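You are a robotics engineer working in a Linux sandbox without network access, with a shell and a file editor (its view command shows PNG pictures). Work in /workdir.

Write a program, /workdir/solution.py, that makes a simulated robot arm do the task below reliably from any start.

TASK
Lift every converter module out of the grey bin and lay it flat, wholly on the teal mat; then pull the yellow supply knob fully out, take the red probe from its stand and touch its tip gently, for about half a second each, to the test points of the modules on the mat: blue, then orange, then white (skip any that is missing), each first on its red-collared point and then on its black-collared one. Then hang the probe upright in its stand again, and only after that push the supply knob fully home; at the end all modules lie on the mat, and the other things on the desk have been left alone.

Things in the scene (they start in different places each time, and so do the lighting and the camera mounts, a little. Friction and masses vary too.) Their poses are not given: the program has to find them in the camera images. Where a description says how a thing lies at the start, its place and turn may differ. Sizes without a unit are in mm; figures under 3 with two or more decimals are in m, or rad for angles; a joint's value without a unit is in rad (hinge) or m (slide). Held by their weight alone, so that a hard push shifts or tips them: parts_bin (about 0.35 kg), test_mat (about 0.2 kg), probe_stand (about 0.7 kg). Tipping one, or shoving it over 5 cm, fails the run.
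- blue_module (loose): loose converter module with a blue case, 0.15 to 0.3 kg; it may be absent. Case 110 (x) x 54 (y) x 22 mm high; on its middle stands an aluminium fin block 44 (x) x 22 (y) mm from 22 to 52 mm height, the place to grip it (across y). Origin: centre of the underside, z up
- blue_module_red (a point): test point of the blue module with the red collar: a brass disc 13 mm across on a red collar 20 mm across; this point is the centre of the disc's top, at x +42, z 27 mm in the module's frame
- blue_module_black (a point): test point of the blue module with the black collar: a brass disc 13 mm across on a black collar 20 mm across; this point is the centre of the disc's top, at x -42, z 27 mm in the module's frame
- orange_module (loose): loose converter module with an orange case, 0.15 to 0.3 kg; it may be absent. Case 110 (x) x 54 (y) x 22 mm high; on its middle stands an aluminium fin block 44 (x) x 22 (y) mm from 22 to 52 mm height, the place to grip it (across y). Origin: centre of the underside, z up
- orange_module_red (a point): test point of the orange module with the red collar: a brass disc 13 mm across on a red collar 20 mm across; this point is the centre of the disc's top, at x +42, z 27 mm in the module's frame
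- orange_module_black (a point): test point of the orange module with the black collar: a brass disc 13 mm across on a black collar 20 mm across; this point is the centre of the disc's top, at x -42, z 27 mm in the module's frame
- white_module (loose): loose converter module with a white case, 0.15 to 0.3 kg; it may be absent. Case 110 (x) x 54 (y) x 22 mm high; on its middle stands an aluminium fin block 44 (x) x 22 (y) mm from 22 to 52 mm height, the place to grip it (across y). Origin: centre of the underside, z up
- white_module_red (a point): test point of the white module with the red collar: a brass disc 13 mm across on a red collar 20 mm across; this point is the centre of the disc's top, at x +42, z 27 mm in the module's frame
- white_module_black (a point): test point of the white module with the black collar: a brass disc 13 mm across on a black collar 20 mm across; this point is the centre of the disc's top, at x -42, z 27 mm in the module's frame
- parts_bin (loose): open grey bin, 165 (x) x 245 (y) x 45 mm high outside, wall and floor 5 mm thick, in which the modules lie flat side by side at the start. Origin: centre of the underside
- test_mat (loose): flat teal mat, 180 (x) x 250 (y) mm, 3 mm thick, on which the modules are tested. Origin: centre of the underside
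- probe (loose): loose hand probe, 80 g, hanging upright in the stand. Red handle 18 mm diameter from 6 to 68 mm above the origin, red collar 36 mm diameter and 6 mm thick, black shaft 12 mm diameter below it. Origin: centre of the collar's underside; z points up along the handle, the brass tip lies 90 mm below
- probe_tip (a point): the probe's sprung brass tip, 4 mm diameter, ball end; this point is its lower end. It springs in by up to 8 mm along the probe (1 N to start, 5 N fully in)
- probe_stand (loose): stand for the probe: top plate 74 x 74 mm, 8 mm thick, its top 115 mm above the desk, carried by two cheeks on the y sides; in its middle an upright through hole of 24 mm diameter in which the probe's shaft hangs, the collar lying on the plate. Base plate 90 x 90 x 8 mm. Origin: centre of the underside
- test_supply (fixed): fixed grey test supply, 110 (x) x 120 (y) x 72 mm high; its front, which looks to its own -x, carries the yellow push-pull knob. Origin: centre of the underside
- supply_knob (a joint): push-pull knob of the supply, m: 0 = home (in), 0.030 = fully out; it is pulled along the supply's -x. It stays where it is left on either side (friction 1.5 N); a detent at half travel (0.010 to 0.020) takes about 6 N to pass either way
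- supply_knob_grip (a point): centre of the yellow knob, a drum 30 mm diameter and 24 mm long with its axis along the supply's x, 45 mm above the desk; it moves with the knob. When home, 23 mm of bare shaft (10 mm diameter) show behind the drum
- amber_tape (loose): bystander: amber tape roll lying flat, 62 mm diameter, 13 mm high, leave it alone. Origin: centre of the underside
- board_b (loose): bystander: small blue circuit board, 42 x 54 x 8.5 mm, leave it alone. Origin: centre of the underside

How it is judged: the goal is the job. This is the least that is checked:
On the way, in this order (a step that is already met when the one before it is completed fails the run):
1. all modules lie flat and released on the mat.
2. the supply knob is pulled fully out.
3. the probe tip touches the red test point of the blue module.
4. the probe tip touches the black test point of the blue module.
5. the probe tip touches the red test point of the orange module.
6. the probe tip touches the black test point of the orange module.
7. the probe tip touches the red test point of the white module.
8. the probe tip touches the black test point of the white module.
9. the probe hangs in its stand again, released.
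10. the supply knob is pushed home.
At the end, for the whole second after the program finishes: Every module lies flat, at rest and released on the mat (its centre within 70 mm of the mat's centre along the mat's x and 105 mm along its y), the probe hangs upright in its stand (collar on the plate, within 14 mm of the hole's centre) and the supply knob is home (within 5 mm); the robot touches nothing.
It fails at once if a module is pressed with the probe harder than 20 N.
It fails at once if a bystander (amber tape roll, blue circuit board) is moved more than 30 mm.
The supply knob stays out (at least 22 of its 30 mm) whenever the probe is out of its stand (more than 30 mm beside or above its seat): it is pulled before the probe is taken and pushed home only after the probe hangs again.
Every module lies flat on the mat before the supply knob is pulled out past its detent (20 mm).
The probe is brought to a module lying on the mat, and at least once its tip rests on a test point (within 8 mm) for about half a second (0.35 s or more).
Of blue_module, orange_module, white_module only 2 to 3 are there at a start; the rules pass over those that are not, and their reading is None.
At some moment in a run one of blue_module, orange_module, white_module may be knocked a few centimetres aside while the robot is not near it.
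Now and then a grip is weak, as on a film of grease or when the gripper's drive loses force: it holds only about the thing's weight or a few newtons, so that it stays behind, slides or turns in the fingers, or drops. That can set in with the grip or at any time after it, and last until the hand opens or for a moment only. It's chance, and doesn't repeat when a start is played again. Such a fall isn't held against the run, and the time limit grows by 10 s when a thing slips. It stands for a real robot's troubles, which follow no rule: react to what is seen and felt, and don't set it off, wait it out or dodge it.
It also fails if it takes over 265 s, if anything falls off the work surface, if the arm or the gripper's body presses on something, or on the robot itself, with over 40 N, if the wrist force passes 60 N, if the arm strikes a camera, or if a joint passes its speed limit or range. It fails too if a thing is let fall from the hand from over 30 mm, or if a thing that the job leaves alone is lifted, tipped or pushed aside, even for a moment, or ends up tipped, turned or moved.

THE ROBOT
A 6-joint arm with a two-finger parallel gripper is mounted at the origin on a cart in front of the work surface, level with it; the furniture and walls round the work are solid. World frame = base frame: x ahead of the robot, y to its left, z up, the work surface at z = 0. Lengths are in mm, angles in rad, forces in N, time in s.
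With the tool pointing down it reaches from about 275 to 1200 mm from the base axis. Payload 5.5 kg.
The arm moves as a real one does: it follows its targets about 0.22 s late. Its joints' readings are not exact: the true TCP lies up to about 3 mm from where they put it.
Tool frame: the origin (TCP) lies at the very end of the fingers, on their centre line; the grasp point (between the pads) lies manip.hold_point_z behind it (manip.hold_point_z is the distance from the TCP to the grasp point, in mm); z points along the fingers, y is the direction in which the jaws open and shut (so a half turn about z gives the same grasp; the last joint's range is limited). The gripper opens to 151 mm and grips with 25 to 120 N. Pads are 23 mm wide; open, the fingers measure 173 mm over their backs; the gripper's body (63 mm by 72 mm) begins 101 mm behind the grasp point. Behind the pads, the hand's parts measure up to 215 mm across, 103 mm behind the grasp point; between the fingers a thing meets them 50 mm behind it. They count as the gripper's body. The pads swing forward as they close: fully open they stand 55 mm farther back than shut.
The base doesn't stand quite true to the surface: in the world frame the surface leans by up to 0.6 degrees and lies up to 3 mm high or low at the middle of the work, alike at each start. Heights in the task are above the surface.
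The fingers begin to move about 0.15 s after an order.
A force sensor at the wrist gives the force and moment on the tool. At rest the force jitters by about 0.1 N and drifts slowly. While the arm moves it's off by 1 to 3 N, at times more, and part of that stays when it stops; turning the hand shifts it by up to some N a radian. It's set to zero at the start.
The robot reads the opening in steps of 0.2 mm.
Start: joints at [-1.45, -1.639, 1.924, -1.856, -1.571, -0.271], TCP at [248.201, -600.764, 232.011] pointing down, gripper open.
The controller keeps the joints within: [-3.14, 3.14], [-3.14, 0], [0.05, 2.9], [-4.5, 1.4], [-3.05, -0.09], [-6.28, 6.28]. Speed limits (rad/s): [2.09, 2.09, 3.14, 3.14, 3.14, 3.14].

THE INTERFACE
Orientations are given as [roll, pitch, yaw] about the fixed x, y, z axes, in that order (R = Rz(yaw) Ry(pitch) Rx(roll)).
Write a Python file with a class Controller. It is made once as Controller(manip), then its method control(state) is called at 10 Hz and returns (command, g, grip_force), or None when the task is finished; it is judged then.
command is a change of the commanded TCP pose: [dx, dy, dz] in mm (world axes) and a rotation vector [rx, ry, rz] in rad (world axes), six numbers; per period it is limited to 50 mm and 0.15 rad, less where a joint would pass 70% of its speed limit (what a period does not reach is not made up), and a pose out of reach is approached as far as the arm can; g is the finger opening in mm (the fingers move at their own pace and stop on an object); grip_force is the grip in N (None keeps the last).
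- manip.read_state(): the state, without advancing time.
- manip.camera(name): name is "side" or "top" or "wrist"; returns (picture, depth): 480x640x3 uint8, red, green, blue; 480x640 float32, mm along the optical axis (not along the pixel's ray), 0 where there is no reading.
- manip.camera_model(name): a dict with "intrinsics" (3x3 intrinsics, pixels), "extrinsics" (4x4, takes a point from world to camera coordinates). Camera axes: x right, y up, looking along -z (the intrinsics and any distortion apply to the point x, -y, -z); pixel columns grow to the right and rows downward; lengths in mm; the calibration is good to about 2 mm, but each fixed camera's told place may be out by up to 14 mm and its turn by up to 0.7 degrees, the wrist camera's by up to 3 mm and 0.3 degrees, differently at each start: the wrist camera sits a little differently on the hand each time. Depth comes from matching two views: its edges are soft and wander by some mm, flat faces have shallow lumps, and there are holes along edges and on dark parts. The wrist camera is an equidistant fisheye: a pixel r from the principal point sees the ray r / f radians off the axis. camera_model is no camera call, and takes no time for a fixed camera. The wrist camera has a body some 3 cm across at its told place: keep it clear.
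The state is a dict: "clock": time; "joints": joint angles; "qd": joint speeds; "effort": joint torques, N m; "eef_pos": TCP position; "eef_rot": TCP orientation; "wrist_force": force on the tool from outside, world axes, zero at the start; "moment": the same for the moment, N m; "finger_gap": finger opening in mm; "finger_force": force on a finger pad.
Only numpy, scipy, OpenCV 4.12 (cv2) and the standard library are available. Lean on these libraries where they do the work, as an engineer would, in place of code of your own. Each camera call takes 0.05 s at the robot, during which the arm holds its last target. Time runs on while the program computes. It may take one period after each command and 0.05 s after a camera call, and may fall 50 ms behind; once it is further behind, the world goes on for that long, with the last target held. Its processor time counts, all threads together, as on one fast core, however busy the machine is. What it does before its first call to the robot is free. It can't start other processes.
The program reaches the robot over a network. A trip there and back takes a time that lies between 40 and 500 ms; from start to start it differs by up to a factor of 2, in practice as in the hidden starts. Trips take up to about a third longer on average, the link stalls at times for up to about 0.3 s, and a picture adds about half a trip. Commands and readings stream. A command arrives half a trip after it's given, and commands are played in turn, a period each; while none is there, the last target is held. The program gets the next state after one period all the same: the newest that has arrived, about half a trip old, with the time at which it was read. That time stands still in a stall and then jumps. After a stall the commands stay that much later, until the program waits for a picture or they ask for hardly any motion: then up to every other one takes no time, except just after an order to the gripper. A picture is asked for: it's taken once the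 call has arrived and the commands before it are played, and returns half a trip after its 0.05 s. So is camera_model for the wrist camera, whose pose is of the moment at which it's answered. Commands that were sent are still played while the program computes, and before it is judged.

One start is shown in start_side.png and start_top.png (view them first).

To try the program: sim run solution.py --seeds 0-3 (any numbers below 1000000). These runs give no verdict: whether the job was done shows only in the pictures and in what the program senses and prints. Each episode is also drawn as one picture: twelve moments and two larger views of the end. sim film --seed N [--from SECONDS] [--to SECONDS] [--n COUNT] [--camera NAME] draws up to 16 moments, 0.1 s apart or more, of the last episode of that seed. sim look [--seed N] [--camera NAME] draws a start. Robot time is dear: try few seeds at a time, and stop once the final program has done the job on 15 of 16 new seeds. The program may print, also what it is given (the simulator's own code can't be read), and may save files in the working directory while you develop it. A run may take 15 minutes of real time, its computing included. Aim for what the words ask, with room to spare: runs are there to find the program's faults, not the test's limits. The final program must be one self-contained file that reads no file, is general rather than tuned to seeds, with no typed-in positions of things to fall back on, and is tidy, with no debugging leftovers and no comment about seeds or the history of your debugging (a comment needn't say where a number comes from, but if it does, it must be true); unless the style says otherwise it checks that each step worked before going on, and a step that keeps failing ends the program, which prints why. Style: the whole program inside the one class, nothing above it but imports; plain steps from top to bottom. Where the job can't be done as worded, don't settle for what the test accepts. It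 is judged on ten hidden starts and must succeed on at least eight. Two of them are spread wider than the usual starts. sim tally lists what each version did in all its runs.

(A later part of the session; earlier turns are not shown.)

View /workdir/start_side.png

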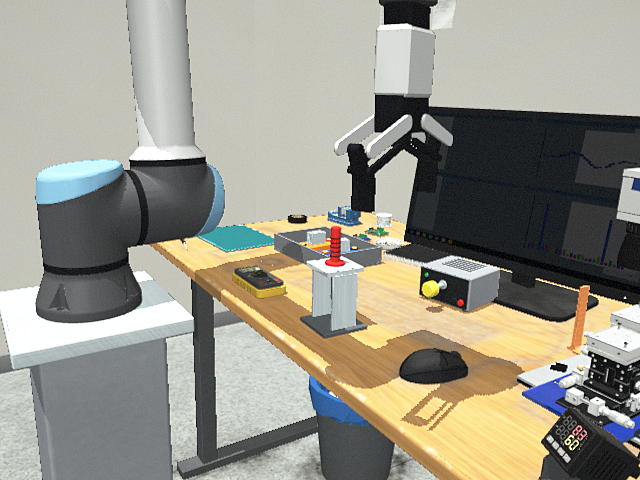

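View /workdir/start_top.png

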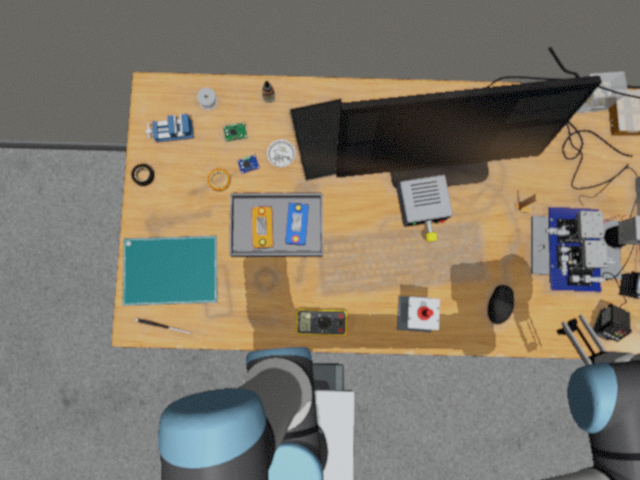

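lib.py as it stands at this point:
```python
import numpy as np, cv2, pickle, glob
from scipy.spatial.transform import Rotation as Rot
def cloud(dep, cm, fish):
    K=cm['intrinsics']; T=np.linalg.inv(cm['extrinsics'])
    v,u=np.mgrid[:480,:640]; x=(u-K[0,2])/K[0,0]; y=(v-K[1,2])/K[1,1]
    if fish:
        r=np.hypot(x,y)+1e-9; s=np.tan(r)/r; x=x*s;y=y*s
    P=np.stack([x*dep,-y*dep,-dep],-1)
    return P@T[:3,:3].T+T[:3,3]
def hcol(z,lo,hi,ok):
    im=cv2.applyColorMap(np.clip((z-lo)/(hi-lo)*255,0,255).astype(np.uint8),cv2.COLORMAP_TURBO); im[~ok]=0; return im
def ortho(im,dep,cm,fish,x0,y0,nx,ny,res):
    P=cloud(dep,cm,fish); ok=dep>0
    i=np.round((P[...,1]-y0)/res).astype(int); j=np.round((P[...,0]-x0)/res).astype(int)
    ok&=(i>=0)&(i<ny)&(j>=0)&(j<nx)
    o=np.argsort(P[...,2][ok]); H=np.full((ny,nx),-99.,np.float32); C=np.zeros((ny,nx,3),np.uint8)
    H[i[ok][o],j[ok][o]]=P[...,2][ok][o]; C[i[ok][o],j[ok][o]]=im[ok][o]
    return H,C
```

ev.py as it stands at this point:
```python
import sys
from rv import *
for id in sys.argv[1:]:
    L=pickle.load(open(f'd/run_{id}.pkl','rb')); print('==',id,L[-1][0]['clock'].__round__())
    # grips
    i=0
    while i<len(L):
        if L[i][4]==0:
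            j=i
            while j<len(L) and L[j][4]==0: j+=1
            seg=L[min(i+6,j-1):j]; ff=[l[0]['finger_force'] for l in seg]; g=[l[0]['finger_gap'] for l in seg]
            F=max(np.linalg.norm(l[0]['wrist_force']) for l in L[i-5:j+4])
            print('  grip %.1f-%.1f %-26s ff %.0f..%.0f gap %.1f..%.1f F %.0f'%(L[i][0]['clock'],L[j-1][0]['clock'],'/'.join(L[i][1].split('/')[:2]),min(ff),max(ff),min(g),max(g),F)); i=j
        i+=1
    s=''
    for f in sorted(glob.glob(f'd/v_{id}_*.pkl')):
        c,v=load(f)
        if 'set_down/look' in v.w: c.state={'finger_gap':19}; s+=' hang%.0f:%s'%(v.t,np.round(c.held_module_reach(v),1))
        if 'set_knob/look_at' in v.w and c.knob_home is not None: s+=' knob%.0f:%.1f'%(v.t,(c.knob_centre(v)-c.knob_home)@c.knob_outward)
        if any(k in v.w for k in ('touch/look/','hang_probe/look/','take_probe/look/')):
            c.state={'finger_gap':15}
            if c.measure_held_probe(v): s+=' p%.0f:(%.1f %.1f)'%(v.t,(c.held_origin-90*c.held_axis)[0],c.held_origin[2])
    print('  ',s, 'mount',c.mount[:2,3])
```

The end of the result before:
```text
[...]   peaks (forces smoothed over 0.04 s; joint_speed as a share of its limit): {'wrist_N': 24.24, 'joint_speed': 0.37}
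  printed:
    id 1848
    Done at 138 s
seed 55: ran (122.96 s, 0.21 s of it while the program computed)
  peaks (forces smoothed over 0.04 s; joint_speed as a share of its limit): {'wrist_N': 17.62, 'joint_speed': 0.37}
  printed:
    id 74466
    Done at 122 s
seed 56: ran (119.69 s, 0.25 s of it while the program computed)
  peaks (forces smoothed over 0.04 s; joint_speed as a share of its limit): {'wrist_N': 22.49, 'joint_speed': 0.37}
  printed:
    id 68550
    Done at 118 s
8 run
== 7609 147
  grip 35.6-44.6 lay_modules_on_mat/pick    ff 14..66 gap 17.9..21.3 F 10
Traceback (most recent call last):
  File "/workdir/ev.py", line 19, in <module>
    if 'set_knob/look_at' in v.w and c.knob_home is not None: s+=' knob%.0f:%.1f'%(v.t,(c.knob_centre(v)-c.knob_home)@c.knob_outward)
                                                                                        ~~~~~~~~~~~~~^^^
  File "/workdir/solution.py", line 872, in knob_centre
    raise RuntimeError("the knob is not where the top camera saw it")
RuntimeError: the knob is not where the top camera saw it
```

```bash
cd /workdir; sed -i "s/        c,v=load(f)$/        c,v=load(f)\n        if v.intrinsics[0,0]>480: continue/" ev.py; python3 ev.py $(grep -o 'id [0-9]*' out.txt | cut -c4-) | grep -v 'ff [3456][0-9]\.\.' | sed 's/ p1.*knob/ knob/'; cat > tc.py <<'E'
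import sys
from lib import *
for id in sys.argv[1:]:
    L=pickle.load(open(f'd/run_{id}.pkl','rb')); s=''
    for i in range(1,len(L)):
        if L[i][1].endswith('touch/feel') and not L[i-1][1].endswith('touch/feel'):
            seg=L[i:i+32]; f0=np.mean([l[0]['wrist_force'][2] for l in seg[:3]])
            t=np.array([l[0]['clock'] for l in seg]); f=np.array([l[0]['wrist_force'][2] for l in seg])-f0; z=np.array([l[0]['eef_pos'][2] for l in seg])
            k=np.argmax(f>.8); zc=z[k]; on=(z<=zc+.01)&(np.arange(len(z))>=k)
            s+=' [t%.1f %.2fs %.1fN dz%.1f]'%(t[k],t[on].max()-t[k]+.1,f[on].max(),zc-(L[i-1][2][2]-3))
    print(id,s)
E
python3 tc.py $(grep -o 'id [0-9]*' out.txt | cut -c4-); wc -l solution.py
```

```text
== 7609 147
  grip 35.6-44.6 lay_modules_on_mat/pick    ff 14..66 gap 17.9..21.3 F 10
    hang22:31.4 hang24:31.4 hang41:36.0 hang43:35.9 hang60:31.4 hang61:31.4 knob79:27.4 p86:(-0.7 12.4) p90:(-0.1 12.4) p95:(-1.5 12.3) knob144:-0.1 mount [88.84 12.45]
== 74033 121
  grip 63.8-102.7 probe_points/take_probe    ff 26..26 gap 16.7..16.7 F 5
    hang21:31.7 hang22:31.7 hang39:31.8 hang40:31.8 knob58:28.4 p66:(-2.1 12.8) p72:(-1.4 12.7) p76:(0.0 12.8) p82:(-0.3 12.6) p87:(-1.8 12.6) p92:(-1.7 12.7) p96:(-1.7 12.6) p97:(-1.4 12.5) p98:(-1.3 12.7) knob118:-0.3 mount [88.51 12.17]
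== 70581 156
    hang25:30.6 hang26:30.7 hang43:30.9 hang44:30.9 hang72:31.0 hang73:30.9 knob82:0.0 knob93:29.9 knob152:-0.2 mount [88.77 14.82]
== 60027 142
    hang23:30.2 hang24:30.2 hang40:30.6 hang42:30.6 hang57:30.5 hang58:30.4 knob78:28.4 p86:(1.9 11.0) p92:(1.2 10.9) p97:(1.5 11.1) knob137:-0.3 mount [92.69 13.58]
== 82388 150
    hang23:31.0 hang24:30.9 hang40:30.8 hang41:30.8 hang58:30.8 hang59:30.8 knob78:27.6 p86:(-0.6 11.0) p92:(0.7 11.3) p96:(0.5 11.2) knob146:-0.3 mount [89.23 13.92]
== 1848 138
  grip 73.2-73.8 probe_points/take_probe    ff 6..6 gap 17.7..17.7 F 6
    hang29:30.5 hang30:30.5 hang46:30.2 hang48:30.3 knob68:30.1 p82:(0.4 10.5) p88:(0.6 10.5) p93:(0.1 10.5) p99:(1.0 10.6) knob133:-0.5 mount [89.5  14.82]
== 74466 122
    hang23:29.4 hang24:29.3 hang40:29.5 hang41:29.4 knob61:29.4 p68:(1.7 9.3) p74:(0.4 9.2) p78:(0.1 9.4) p84:(1.6 9.3) p88:(-0.3 9.2) p92:(0.6 9.3) p97:(1.1 9.2) p99:(1.1 9.2) knob117:-0.2 mount [89.24 13.63]
== 68550 118
    hang23:31.2 hang24:31.2 hang40:31.3 hang41:31.3 knob59:27.7 p66:(-1.2 12.3) p71:(-0.7 12.1) p76:(-0.6 12.2) p82:(-1.3 12.2) p86:(-0.5 12.1) p91:(-0.6 12.2) p94:(-1.2 12.0) p96:(-1.0 12.2) p97:(-0.4 12.1) p98:(-0.4 12.2) p99:(-1.3 12.0) knob104:29.9 knob115:-0.2 mount [87.2  11.95]
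7609  [t93.0 0.61s 1.6N dz-1.0] [t97.4 0.80s 1.8N dz0.0] [t104.0 0.59s 1.7N dz-1.3] [t108.6 0.80s 2.0N dz-0.7] [t114.6 0.80s 2.1N dz-1.1] [t119.4 0.80s 1.8N dz-0.4]
74033  [t74.2 0.81s 1.8N dz-1.1] [t79.2 0.69s 1.6N dz-1.1] [t85.3 0.71s 1.8N dz-1.5] [t90.4 0.89s 2.0N dz-1.3]
70581  [t109.2 0.70s 1.8N dz-0.7] [t114.0 0.90s 2.0N dz-0.6] [t120.0 0.80s 2.1N dz-0.8] [t124.9 0.70s 1.9N dz-1.4]
60027  [t94.9 0.69s 1.8N dz0.0] [t99.5 0.89s 2.0N dz0.1] [t105.5 0.69s 2.0N dz-0.3] [t110.1 0.71s 1.9N dz0.1]
82388  [t94.4 0.70s 2.0N dz-0.2] [t98.9 0.80s 1.9N dz-0.0] [t104.8 0.90s 2.0N dz-0.4] [t109.8 0.80s 1.9N dz-0.8] [t115.8 0.80s 1.9N dz-0.4] [t120.4 0.60s 1.6N dz-0.4]
1848  [t90.3 0.99s 2.1N dz0.2] [t95.2 0.70s 1.8N dz0.1] [t101.0 0.80s 1.9N dz0.1] [t105.7 0.70s 1.8N dz0.1]
74466  [t75.7 0.71s 1.7N dz1.3] [t79.9 0.90s 1.8N dz1.5] [t85.8 0.81s 1.9N dz0.9] [t90.1 0.79s 2.1N dz1.2]
68550  [t73.8 1.00s 2.1N dz-0.8] [t78.7 0.71s 1.8N dz-0.7] [t84.6 0.59s 1.6N dz-1.2] [t89.2 0.81s 1.8N dz-1.0]
965 solution.py
```

```bash
cd /workdir; sim film --seed 53 --from 94.8 --to 120.8 --n 6 --camera wrist; sim film --seed 53 --from 94.8 --to 120.8 --n 6 --camera side; ls -t pics | head -12
```

```text
picture: /workdir/pics/part_0_53.png
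picture: /workdir/pics/part_1_53.png
part_1_53.png
part_0_53.png
film_47_56.png
film_47_55.png
film_47_54.png
film_47_53.png
film_47_52.png
film_47_51.png
film_47_49.png
film_47_47.png
film_39_50.png
film_39_49.png
```

View /workdir/pics/part_0_53.png

View /workdir/pics/film_47_51.png

```bash
cd /workdir; sed -n 1,560p solution.py
```

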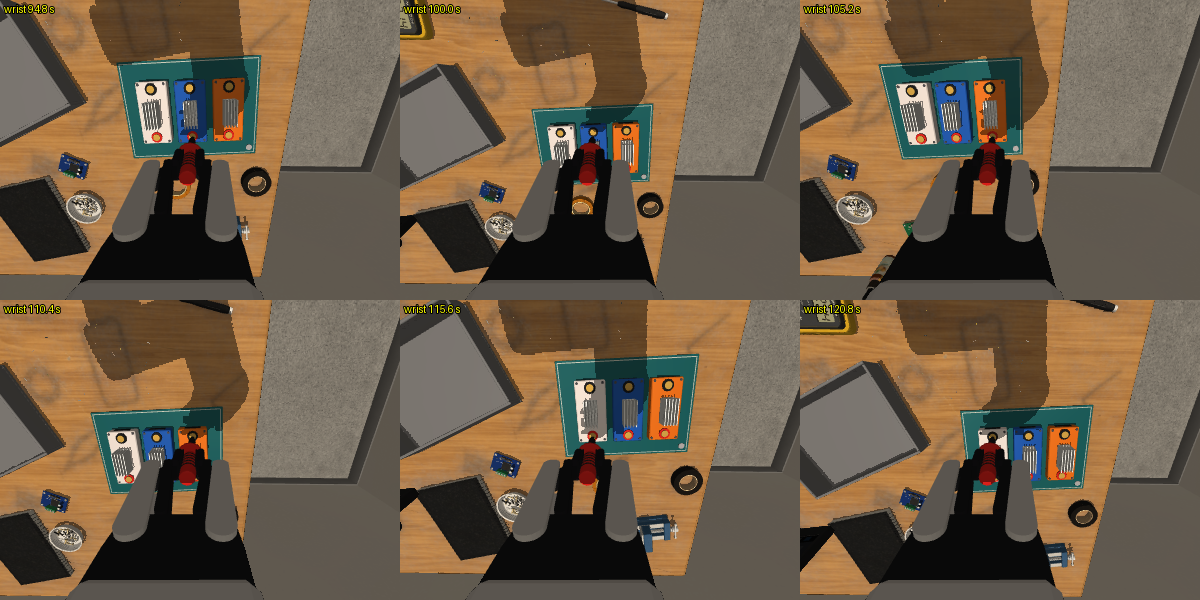

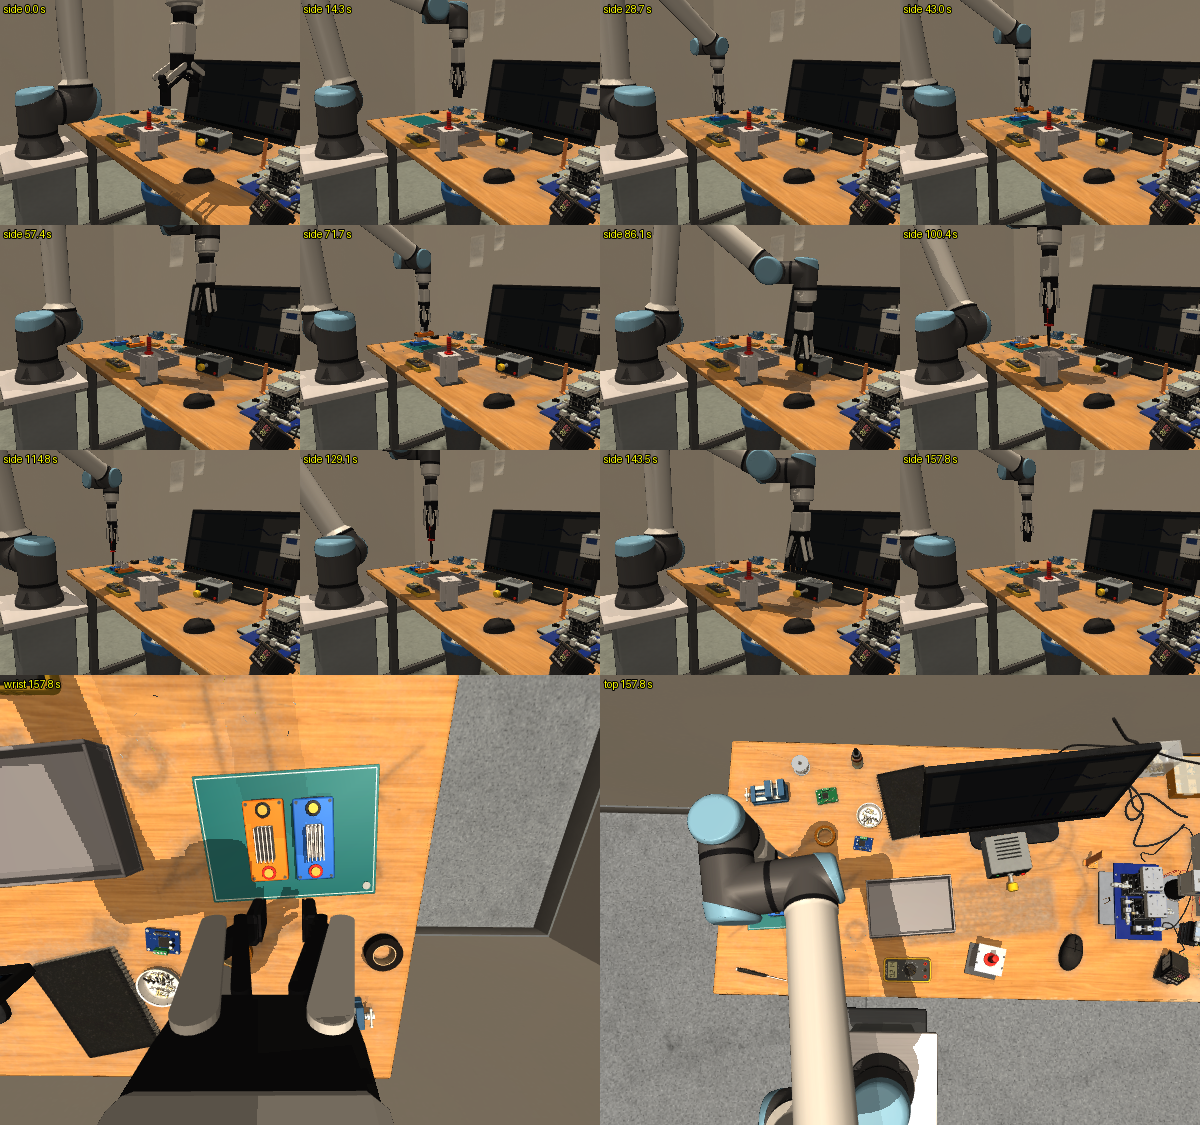

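```text
from types import SimpleNamespace

import cv2
import numpy as np
from scipy import ndimage, optimize
from scipy.spatial.transform import Rotation


class Controller:
    """Lays the modules on the mat, switches the supply on, probes them and tidies up.

    The job is a generator that yields one command per period. The top camera says roughly
    where things are; the wrist camera measures them. Lengths are in mm, forces in N.
    """

    ORDER = ("blue", "orange", "white")
    UP = np.array([0.0, 0.0, 1.0])
    BRASS, RED = (0, 1, -1), (1, -1, 0)   # weights of red, green and blue that bring a colour out
    TRAVEL_Z = 245.0      # TCP height that clears the probe in its stand
    LOOK_Z = 180.0        # TCP height for pictures of the bin and the mat
    CARRY_Z = 103.0       # TCP height at which a held module clears the others
    FIN_GRIP_Z = 30.0     # finger ends above a module's underside
    PROBE_GRIP_Z = 11.0   # finger ends above the underside of the probe's collar
    OPENING = 31.0        # the open fingers are then no wider than a module
    SLOT_PITCH = 66.0     # from module to module on the mat
    STIFFNESS = 18.0      # of the arm, N/mm
    TRIES = 4

    def __init__(self, manip):
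        cv2.setNumThreads(1)
        self.manip = manip
        self.opening, self.grip_force = self.OPENING, 60.0
        self.modules, self.slots = {}, {}
        self.mat = self.knob_home = None
        self.steps = self.job()

    def control(self, state):
        self.state = state
        if self.opening == 0 and not self.hand_empty():
            self.last_held_at = np.array(state["eef_pos"])
        try:
            return next(self.steps, None)
        except RuntimeError as why:
            print(f"Stopped at {state['clock']:.0f} s: {why}")
            return None

    # ------------------------------------------------------------------ the job

    def job(self):
        self.pos, self.rot = self.measured_pose()
        self.survey()
        yield from self.calibrate_wrist_camera()
        yield from self.find_mat()
        yield from self.find_modules()
        yield from self.lay_modules_on_mat()
        points = [(name, collar) for name in self.ORDER if name in self.modules for collar in ("red", "black")]

        # One round does it, unless a module is knocked off the mat: that is put right with the supply off.
        for attempt in range(self.TRIES):
            if (yield from self.set_knob(out=True, watch_mat=attempt == 0)):
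                if attempt or not self.thing_over_mat_edge():
                    yield from self.probe_points(points)
                yield from self.set_knob(out=False)
            yield from self.look_over_mat()
            yield from self.lay_modules_on_mat()
            if not points:
                print(f"Done at {self.state['clock']:.0f} s")
                return
        raise RuntimeError("the modules do not stay on the mat")

    def survey(self):
        """Find the mat, the bin, the stand and the knob roughly, with the top camera."""
        view = self.first_top_view = self.top_view()
        h = view.height

        def places(mask):
            return [view.points[b][:, :2] for b in self.blobs(mask & view.valid, 3, 6)]

        mats = places(view.teal & (h < 15))
        probes = places(view.red & (h > 90) & (h < 200))
        lid = view.points[view.valid & (abs(h - 72) < 8) & (view.hsv[..., 1] < 90)][:, :2]
        knobs = [p for p in places(self.yellow(view) & (h > 18) & (h < 70)) if np.ptp(p, axis=0).max() < 55]
        knobs.sort(key=lambda p: -len(p) * np.sum(abs(np.linalg.norm(lid - p.mean(0), axis=1) - 80) < 40))
        if not (mats and probes and knobs):
            raise RuntimeError("the top camera does not show the mat, the probe and the knob")
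        self.mat_xy, self.stand_xy, self.knob_xy = mats[0].mean(0), probes[0].mean(0), knobs[0].mean(0)
        self.bin = self.bin_pose(view)
        tall = view.points[view.valid & (h > 140) & (h < 400)]
        self.backdrop = tall[tall[:, 0] > self.knob_xy[0] + 40]

    def calibrate_wrist_camera(self):
        """See the probe under two turns of the hand; the disagreement is the mount's error."""
        model = self.manip.camera_model("wrist")
        self.intrinsics = model["intrinsics"]
        self.rays = self.pixel_rays(self.intrinsics, fisheye=True)
        self.mount = np.linalg.inv(model["extrinsics"] @ self.frame(self.pos, self.rot.as_matrix()))
        seen, turns = [], []
        for rot in (self.down(self.rot.as_euler("xyz")[2]), self.down(np.pi)):
            yield from self.move(np.r_[self.stand_xy, self.TRAVEL_Z], rot)
            probe = self.hanging_probe((yield from self.look()))
            if probe is None:
                raise RuntimeError("the probe is not in its stand")
            seen.append(probe[:2])
            turns.append(rot.as_matrix()[:2, :2])
        error = np.linalg.solve(turns[0] - turns[1], seen[0] - seen[1])
        if np.linalg.norm(error) > 12:
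            raise RuntimeError("two views of the probe disagree")
        self.mount[:2, 3] -= error
        self.stand_xy = seen[1] - turns[1] @ error

    def find_mat(self):
        """Measure the mat; that also tells how far the top camera is out."""
        rough = self.mat_xy
        for height in (self.TRAVEL_Z, self.TRAVEL_Z + 60, self.TRAVEL_Z + 120):
            self.note_mat((yield from self.look_at(rough, height, 35)))
            if self.mat is not None:
                self.top_error = np.r_[rough - self.mat_xy, 0]
                self.bin[:3, 3] -= self.top_error
                return
        raise RuntimeError("the mat is not where the top camera saw it")

    def find_modules(self):
        """Look into the bin until all that lies in it is known, and give each module a slot."""
        bin_xy = xy = self.bin[:2, 3]
        for attempt in range(self.TRIES):
            view = yield from self.look_at(xy, self.LOOK_Z + 30 + 20 * attempt)
            self.note_modules(view)
            things = view.points[self.below(view, 70) & (view.height > 20)]
            things = things[np.all(abs(self.in_frame(self.bin, things)[:, :2]) < [58, 98], axis=1)]
            for module in self.modules.values():
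                things = things[np.any(abs(self.in_frame(module.pose, things)[:, :2]) > [62, 36], axis=1)]
            if len(things) < 400 and len(self.modules) >= 2:
                break
            xy = things[:, :2].mean(0) if len(things) else bin_xy
        else:
            raise RuntimeError("the contents of the bin cannot be made out")

        # The nearest module goes to the farthest slot, so that none is carried over another.
        self.bin_side = np.sign(self.in_frame(self.mat, self.bin[:3, 3])[1])
        names = sorted(self.modules, key=lambda n: np.linalg.norm(self.modules[n].pose[:2, 3] - self.mat_xy))
        for k, name in enumerate(names):
            self.slots[name] = self.bin_side * self.SLOT_PITCH * (k - (len(names) - 1) / 2)

    # ------------------------------------------------------------------ modules

    def lay_modules_on_mat(self):
        """Move modules until the pictures show every one lying flat and wholly on the mat."""
        for _ in range(3 * self.TRIES):
            waiting = [n for n in self.slots if not self.on_mat(n)]
            if not waiting:
                return
            strays = [n for n in self.slots if any(self.blocks_slot(n, other) for other in waiting)]
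            ready = [n for n in strays + waiting if not any(self.blocks_slot(other, n) for other in self.slots)]
            module = yield from self.locate((ready + waiting)[0])
            if (yield from self.pick(module)) and (yield from self.carry_to_mat(module)):
                yield from self.look_over_mat()
        raise RuntimeError("the modules could not all be laid on the mat")

    def outline_on_mat(self, name):
        outline = [[x, y, 0] for x in (-55, 0, 55) for y in (-27, 0, 27)]
        return self.in_frame(self.mat, self.from_frame(self.modules[name].pose, outline))

    def on_mat(self, name):
        return np.all(abs(self.outline_on_mat(name)) < [87, 122, 6])

    def blocks_slot(self, name, owner):
        inside = abs(self.outline_on_mat(name)[:, :2] - [0, self.slots[owner]]) < [60, 31]
        return name != owner and inside.all(axis=1).any()

    def look_over_mat(self):
        """See afresh every module that is thought to lie on the mat."""
        view = yield from self.look_at(self.mat_xy, self.LOOK_Z, 40)
        self.note_mat(view)
        seen = self.note_modules(view)
        for name in self.slots:
            if name not in seen and self.on_mat(name):
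                yield from self.locate(name)

    def locate(self, name, ahead=30):
        """Measure a module, searching from where it was last known to be."""
        last, bin_xy = self.modules[name].pose[:2, 3], self.bin[:2, 3]
        around = [last + shift for shift in ([60, 0], [20, 70], [20, -70], [-70, 0])]
        for k, xy in enumerate([last, *around, self.mat_xy, (self.mat_xy + bin_xy) / 2, bin_xy]):
            view = yield from self.look_at(xy, self.TRAVEL_Z if k else self.LOOK_Z + 10, ahead)
            if name in self.note_modules(view):
                return self.modules[name]
        raise RuntimeError(f"the {name} module cannot be found")

    def pick(self, module):
        """Grip a module by its fins and lift it; say whether it is held firmly."""
        axes = module.pose[:3, :3]
        side = 1 if axes[0, 0] < 0 else -1
        grip = self.from_frame(module.pose, [0, 0, self.FIN_GRIP_Z])
        yield from self.move(grip + 48 * axes[:, 2], Rotation.from_matrix(axes * [side, -side, -1]))
        expected = self.from_frame(module.pose, [42 * side, 0, 27])
        seen = self.test_point((yield from self.look()), expected, axes)
        if seen is None or np.linalg.norm(seen - expected) > 3.5:
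            return False
        yield from self.move(grip, speed=70)
        yield from self.settle(1.0)
        if (yield from self.close_hand(22, 60)):
            yield from self.move(np.r_[grip[:2], max(self.CARRY_Z, grip[2] + 45)], speed=120)
            if not self.grip_weak():
                return True
            yield from self.set_down(self.from_frame(module.pose, [0, 0, 0]))
        yield from self.let_go()
        return False

    def carry_to_mat(self, module):
        """Lay the held module in its slot, or on the nearest free place; say whether it got there."""
        start, start_rot = module.pose[:3, 3], self.rot
        rot = self.down(np.arctan2(self.mat[1, 0], self.mat[0, 0]) + np.pi)
        slot = self.slots[module.name]
        beside = self.from_frame(self.mat, [10, slot + 95 * self.bin_side, 0])
        yield from self.move(np.r_[beside[:2], self.pos[2]], rot, abort=self.hand_empty)
        spot = self.free_spot((yield from self.look()), slot)
        if spot is None:
            spot, rot = start, start_rot
        yield from self.move(np.r_[spot[:2], self.pos[2]], rot, abort=self.hand_empty)
        yield from self.set_down(spot)
        if self.hand_empty():
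            spot = self.last_held_at
        yield from self.let_go()
        module.pose = self.frame(spot, self.rot.as_matrix() * [1, -1, -1])
        return self.on_mat(module.name)

    def free_spot(self, view, slot):
        """The place on the mat nearest the slot where nothing lies in a module's way."""
        things = self.in_frame(self.mat, view.points[self.below(view, 66) & (view.height > 17)][::3])
        spots = [(x, y) for x in (0, -20, 20) for y in np.r_[slot, np.arange(-90, 91, 3)]]
        for x, y in sorted(spots, key=lambda s: np.hypot(s[0], s[1] - slot)):
            if np.sum((abs(things[:, 0] - x) < 58) & (abs(things[:, 1] - y) < 30)) < 25:
                return self.from_frame(self.mat, [x, y, 0])
        return None

    def set_down(self, spot):
        """Lower the held module until it is felt to stand, allowing for a slip in the fingers."""
        for clearance in (18, 2.5):
            if self.hand_empty():
                return
            reach = self.held_module_reach((yield from self.look()))
            yield from self.move(np.r_[self.pos[:2], spot[2] + reach + clearance], speed=120, abort=self.hand_empty)
        yield from self.settle()
        if not self.hand_empty():
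            yield from self.feel(-self.UP, max(reach - self.FIN_GRIP_Z, 0) + 7, 3.5)

    # ------------------------------------------------------------------ knob

    def set_knob(self, out, watch_mat=False):
        """Pull the knob out or push it home. Gives False if a module is seen to have left the mat."""
        goal, at_stop = (30.0 if out else 0.0), False
        for attempt in range(self.TRIES + 1):
            view = yield from self.look_at(self.knob_xy, self.TRAVEL_Z, 60)
            knob = self.knob_centre(view)
            if self.knob_home is None:
                self.knob_home, self.knob_outward = knob, self.knob_axis(view, knob)
            outward = self.knob_outward
            travel = (knob - self.knob_home) @ outward
            way = outward if out else -outward
            to_go = max(goal - travel if out else travel, 0)
            if at_stop and to_go < 7:
                self.knob_home = knob - goal * outward
                return True
            if attempt == self.TRIES:
                raise RuntimeError("the knob will not " + ("come out" if out else "go home"))
            rot = self.knob_grip_rotation(view, knob + (30 - travel) * outward)
            along = rot.apply([0, 0, 1])
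            grip = knob + 12 * along - 2 * outward
            self.opening = 44.0
            yield from self.move(grip - 190 * along, rot)
            yield from self.move(grip, speed=180)
            yield from self.settle()
            if watch_mat and self.thing_over_mat_edge():
                yield from self.move(grip - 190 * along)
                self.opening = self.OPENING
                return False
            free = self.state["wrist_force"]
            at_stop = (yield from self.close_hand(30, 40)) and (yield from self.slide(way, to_go, free))
            self.opening = 42.0
            yield from self.await_fingers()
            yield from self.move(self.pos - 190 * along)
            self.opening = self.OPENING

    def knob_grip_rotation(self, view, pulled_knob):
        """Jaws across the knob; the hand leans over the supply if the stand is close."""
        upright = self.down(np.arctan2(self.knob_outward[1], self.knob_outward[0]))
        stand = view.points[view.valid & (view.height > 85) & (view.height < 200)]
        for lean in (0.0, 0.1, 0.2):
            rot = upright * Rotation.from_rotvec([0, lean, 0])
            p = rot.inv().apply(stand - pulled_knob)
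            half_thickness = np.where(p[:, 2] > -100, 24, 37)
            if np.sum((p[:, 0] > 0) & (p[:, 0] < half_thickness + 10) & (abs(p[:, 1]) < 70)) < 10:
                break
        return rot

    def slide(self, way, length, free):
        """Give way to the side force of the grip, then drive the knob; say whether its stop was felt."""
        side = self.state["wrist_force"] - free
        start = self.pos + (side - (side @ way) * way) / self.STIFFNESS
        yield from self.move(start)
        if not (yield from self.move(start + max(length - 4, 0) * way, speed=22,
                                     abort=lambda: self.load(free) > 30 or self.hand_empty())):
            return False
        yield from self.settle(1.5)
        return (yield from self.feel(way, 8, 6.0))

    # ------------------------------------------------------------------ probe

    def probe_points(self, points):
        """Work off the list of test points; the probe hangs in its stand again afterwards."""
        for _ in range(self.TRIES):
            if (yield from self.take_probe()):
                while points and (yield from self.touch(*points[0])):
                    points.pop(0)
            yield from self.return_probe()
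            if not points or not all(self.on_mat(name) for name in self.slots):
                return
        raise RuntimeError("the probe cannot be held firmly")

    def take_probe(self):
        """Draw the probe out of its stand; say whether it is held well."""
        view = yield from self.look_at(self.stand_xy, self.TRAVEL_Z, 0)
        origin = self.hanging_probe(view)
        if origin is None:
            raise RuntimeError("the probe is not in its stand")
        self.seat = self.stand_hole(view, origin)
        self.held_origin, self.held_axis = self.PROBE_GRIP_Z * self.UP, -self.UP
        grip = self.last_held_at = origin + self.PROBE_GRIP_Z * self.UP
        yield from self.move(grip + 75 * self.UP)
        yield from self.move(grip, speed=100)
        yield from self.settle()
        if not (yield from self.close_hand(18, 60)):
            yield from self.let_go()
            return False
        if not (yield from self.move(grip + 118 * self.UP, speed=110, abort=self.grip_weak)):
            return False
        return self.probe_held_well((yield from self.look()))

    def probe_held_well(self, view):
        return (self.measure_held_probe(view) and not self.grip_weak()
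                and abs(self.held_axis[0]) < 0.12 and self.held_origin[2] < self.PROBE_GRIP_Z + 12)

    def touch(self, name, collar):
        """Rest the tip on a test point. Gives False if the grip has gone bad or a module has left the mat."""
        for attempt in range(self.TRIES):
            if attempt or collar == "red":
                yield from self.locate(name, ahead=60)
            if self.grip_weak() or not all(self.on_mat(n) for n in self.slots):
                return False
            pose = self.modules[name].pose
            expected = self.from_frame(pose, [42 if collar == "red" else -42, 0, 27])
            yield from self.move(expected + [12, 0, 44] - self.tip_offset())
            view = yield from self.look()
            if not self.probe_held_well(view):
                return False
            point = self.test_point(view, expected, pose[:3, :3])
            if point is None or np.linalg.norm(point - expected) > 4:
                continue
            contact = point - self.tip_offset()
            touched = yield from self.move(contact + 3 * self.UP, speed=90, abort=self.grip_weak)
            if touched:
                yield from self.settle()
                free = self.state["wrist_force"]
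                touched = yield from self.feel(-self.UP, 7, 1.4, back_off=False)
                yield from self.wait(3)
                touched = touched and self.state["wrist_force"][2] - free[2] > 0.9 and not self.grip_weak()
            yield from self.move(np.r_[self.pos[:2], contact[2] + 46])
            if touched:
                return True
        raise RuntimeError(f"the {collar} point of the {name} module could not be touched")

    def tip_offset(self):
        return self.rot.apply(self.held_origin - 90 * self.held_axis)

    def return_probe(self):
        """Get the probe into its stand from the hand, or from wherever it has fallen."""
        for _ in range(2 * self.TRIES):
            if self.opening == 0 and not self.hand_empty():
                yield from self.hang_probe()
                continue
            if self.opening == 0:
                yield from self.let_go()
            if np.linalg.norm(self.last_held_at[:2] - self.stand_xy) < 70:
                view = yield from self.look_at(self.stand_xy, self.TRAVEL_Z, 0)
                if self.hanging_probe(view) is not None:
                    return
            yield from self.rescue_probe()
        raise RuntimeError("the probe could not be hung in its stand")

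    def hang_probe(self):
        """Lower the probe upright into the hole in stages, watching how it sits in the fingers."""
        if not self.measure_held_probe((yield from self.look())):
            return
        pitch = np.arctan2(self.held_axis[0], -self.held_axis[2])
        yaw = np.pi if abs(pitch) < 0.3 else np.pi + np.sign(pitch) * np.pi / 2
        rot = self.down(yaw) * Rotation.from_rotvec([0, pitch, 0])

        def goal(rise):
            return self.seat + rise * self.UP - rot.apply(self.held_origin)

        stages = (108, 85, 62, 14, 2.5)
        if np.linalg.norm(self.pos[:2] - goal(0)[:2]) < 8 and self.pos[2] < goal(85)[2]:
            stages = [rise for rise in stages if goal(rise)[2] < self.pos[2] or rise < 20]
        else:
            high = goal(118)
            yield from self.move(np.r_[self.pos[:2], high[2]], self.down(np.pi))
            yield from self.move(high, self.down(yaw), abort=self.hand_empty)
        free = None
        for rise in stages:
            yield from self.move(goal(rise), rot, speed=90, abort=self.hand_empty)
            if not self.measure_held_probe((yield from self.look())):
                return
            if free is None:
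                free = self.state["wrist_force"]
            if rise > 80 and self.state["wrist_force"][2] - free[2] > 1.5:
                yield from self.move(goal(118))
                return
        yield from self.feel(-self.UP, 7, 2.5)
        yield from self.let_go()

    def rescue_probe(self):
        """Pick up the fallen probe so that the hand can bring it upright.

        That takes a slanting grip, for which there is room in the empty bin: it is laid there first.
        """
        origin, axis, view = yield from self.find_fallen_probe(self.last_held_at[:2])
        along_bin = self.bin[:3, 1]
        in_bin = np.all(abs(self.in_frame(self.bin, origin + 37 * axis)[:2] - [0, 25]) < 35)
        slanting = in_bin and axis @ along_bin > 0.85
        if not (yield from self.grip_fallen_probe(origin, axis, view, 0.75 if slanting else 0.0)):
            return
        if slanting or axis[2] > 0.6:
            return
        jaws = np.cross(along_bin, self.UP) * np.sign(self.held_axis[0])
        rot = Rotation.from_matrix(self.axes(jaws, along_bin) @ self.axes([0, 1, 0], self.held_axis).T)
        place = self.from_frame(self.bin, [0, -5, 0]) - rot.apply(self.held_origin) * [1, 1, 0]
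        yield from self.move(np.r_[place[:2], self.pos[2]], rot, abort=self.hand_empty)
        if not self.hand_empty():
            floor = view.desk @ np.r_[place[:2], 1] + 5
            yield from self.move(np.r_[place[:2], floor + 26 - rot.apply(self.held_origin)[2]], speed=160)
            yield from self.settle()
            yield from self.feel(-self.UP, 12, 1.5)
        yield from self.let_go()

    def find_fallen_probe(self, xy):
        for shift in ([0, 0], [-130, 0], [0, 170], [0, -170], [100, 0], [-130, 220], [-130, -220]):
            view = yield from self.look_at(xy + shift, self.TRAVEL_Z)
            found = self.fallen_probe(view)
            if found:
                view = yield from self.look_at(found[0][:2] + 30 * found[1][:2], found[0][2] + 150)
                return *(self.fallen_probe(view) or found), view
        raise RuntimeError("the probe has fallen and cannot be found")

    def grip_fallen_probe(self, origin, axis, view, lean):
        """Grip the handle where the fingers have most room, the hand leaning towards its end, and lift."""
        heading = np.arctan2(axis[1], axis[0])
        if lean or axis[0] > 0:
            heading += np.pi
        rot = self.down(heading) * Rotation.from_rotvec([0, lean, 0])
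        along = rot.apply([0, 0, 1])

        ground = view.points[self.below(view, origin[2] + 70)]

        def ground_under_fingers(point):
            p = self.down(heading).inv().apply(ground - point)
            under = p[(abs(p[:, 0]) < 14) & (abs(p[:, 1]) > 14) & (abs(p[:, 1]) < 29), 2]
            return max(-np.percentile(under, 3), -8) if len(under) else 0

        grip = min((origin + s * axis for s in (37, 28, 46, 22, 55)), key=ground_under_fingers)
        stand_off = max(ground_under_fingers(grip), -3) + 6
        yield from self.move(grip - 110 * along, rot)
        yield from self.move(grip - stand_off * along, speed=80)
        yield from self.settle()
        if (yield from self.feel(along, stand_off + 12, 3.0)):
            yield from self.move(self.pos - 2 * along)
        self.held_origin, self.held_axis = rot.inv().apply(origin - self.pos), rot.inv().apply(axis)
        self.last_held_at = self.pos
        if not (yield from self.close_hand(18, 60)):
            yield from self.let_go()
            return False
        yield from self.move(self.pos + 90 * self.UP, speed=100)
        yield from self.move(np.r_[self.pos[:2], self.TRAVEL_Z], self.down(heading))
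        yield from self.move(self.pos, self.down(np.pi))
        return not self.hand_empty()

    # ------------------------------------------------------------------ motion

    @staticmethod
    def down(yaw):
        """The tool pointing down; yaw pi keeps the wrist camera on the robot's side."""
        return Rotation.from_euler("xyz", [np.pi, 0, yaw])

    def measured_pose(self):
        return np.array(self.state["eef_pos"]), Rotation.from_euler("xyz", self.state["eef_rot"])

    def load(self, free):
        return np.linalg.norm(self.state["wrist_force"] - free)

    def hand_empty(self):
        return self.state["finger_gap"] < 7

    def grip_weak(self):
        return self.hand_empty() or self.state["finger_force"] < 0.4 * self.grip_force

    def command(self, pos, rot):
        change = np.r_[pos - self.pos, (rot * self.rot.inv()).as_rotvec()]
        self.pos, self.rot = pos, rot
        return change, self.opening, self.grip_force

    def wait(self, periods):
        for _ in range(periods):
            yield self.command(self.pos, self.rot)

    def move(self, pos, rot=None, speed=280.0, abort=None):
        """Go straight with a smooth start and stop. On abort(), go back to where the arm was read."""
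        start, start_rot = self.pos, self.rot
        turn = np.zeros(3) if rot is None else (rot * start_rot.inv()).as_rotvec()
        length = np.linalg.norm(pos - start)
        seconds = max(np.pi / 2 * length / speed, np.pi / 2 * np.linalg.norm(turn) / 1.2, np.sqrt(length / 250))
        periods = int(np.ceil(10 * seconds - 0.01))
        for k in range(1, periods + 1):
            if abort and abort():
                yield from self.move(*self.measured_pose())
                return False
            share = (1 - np.cos(np.pi * k / periods)) / 2
            yield self.command(start + share * (pos - start), Rotation.from_rotvec(share * turn) * start_rot)
        return True

    def settle(self, tolerance=0.6):
        """Wait for the arm to reach its target; make up for motion that the controller cut off."""
        for k in range(40):
            pos, rot = self.measured_pose()
            if np.linalg.norm(pos - self.pos) < tolerance and (rot * self.rot.inv()).magnitude() < 0.004:
                return
            if k > 14 and abs(self.state["qd"]).max() < 0.003:
                return
            yield from self.wait(1)

    def feel(self, way, reach, force, back_off=True):
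        """Creep along a direction until something pushes back; say whether it did."""
        start, free = self.pos, self.state["wrist_force"]
        gone, at_end = 0.0, 0
        for _ in range(40 + int(6 * reach)):
            reached = (self.state["eef_pos"] - start) @ way
            if (free - self.state["wrist_force"]) @ way > force:
                if back_off:
                    yield self.command(start + reached * way, self.rot)
                return True
            at_end += gone >= reach
            if at_end > 5:
                break
            gone = min(gone + 0.4, max(gone, reached + 1.8), reach)
            yield self.command(start + gone * way, self.rot)
        return False

    def await_fingers(self):
        """Wait until the fingers have moved and come to rest."""
        history = []
        for _ in range(30):
            yield from self.wait(1)
```

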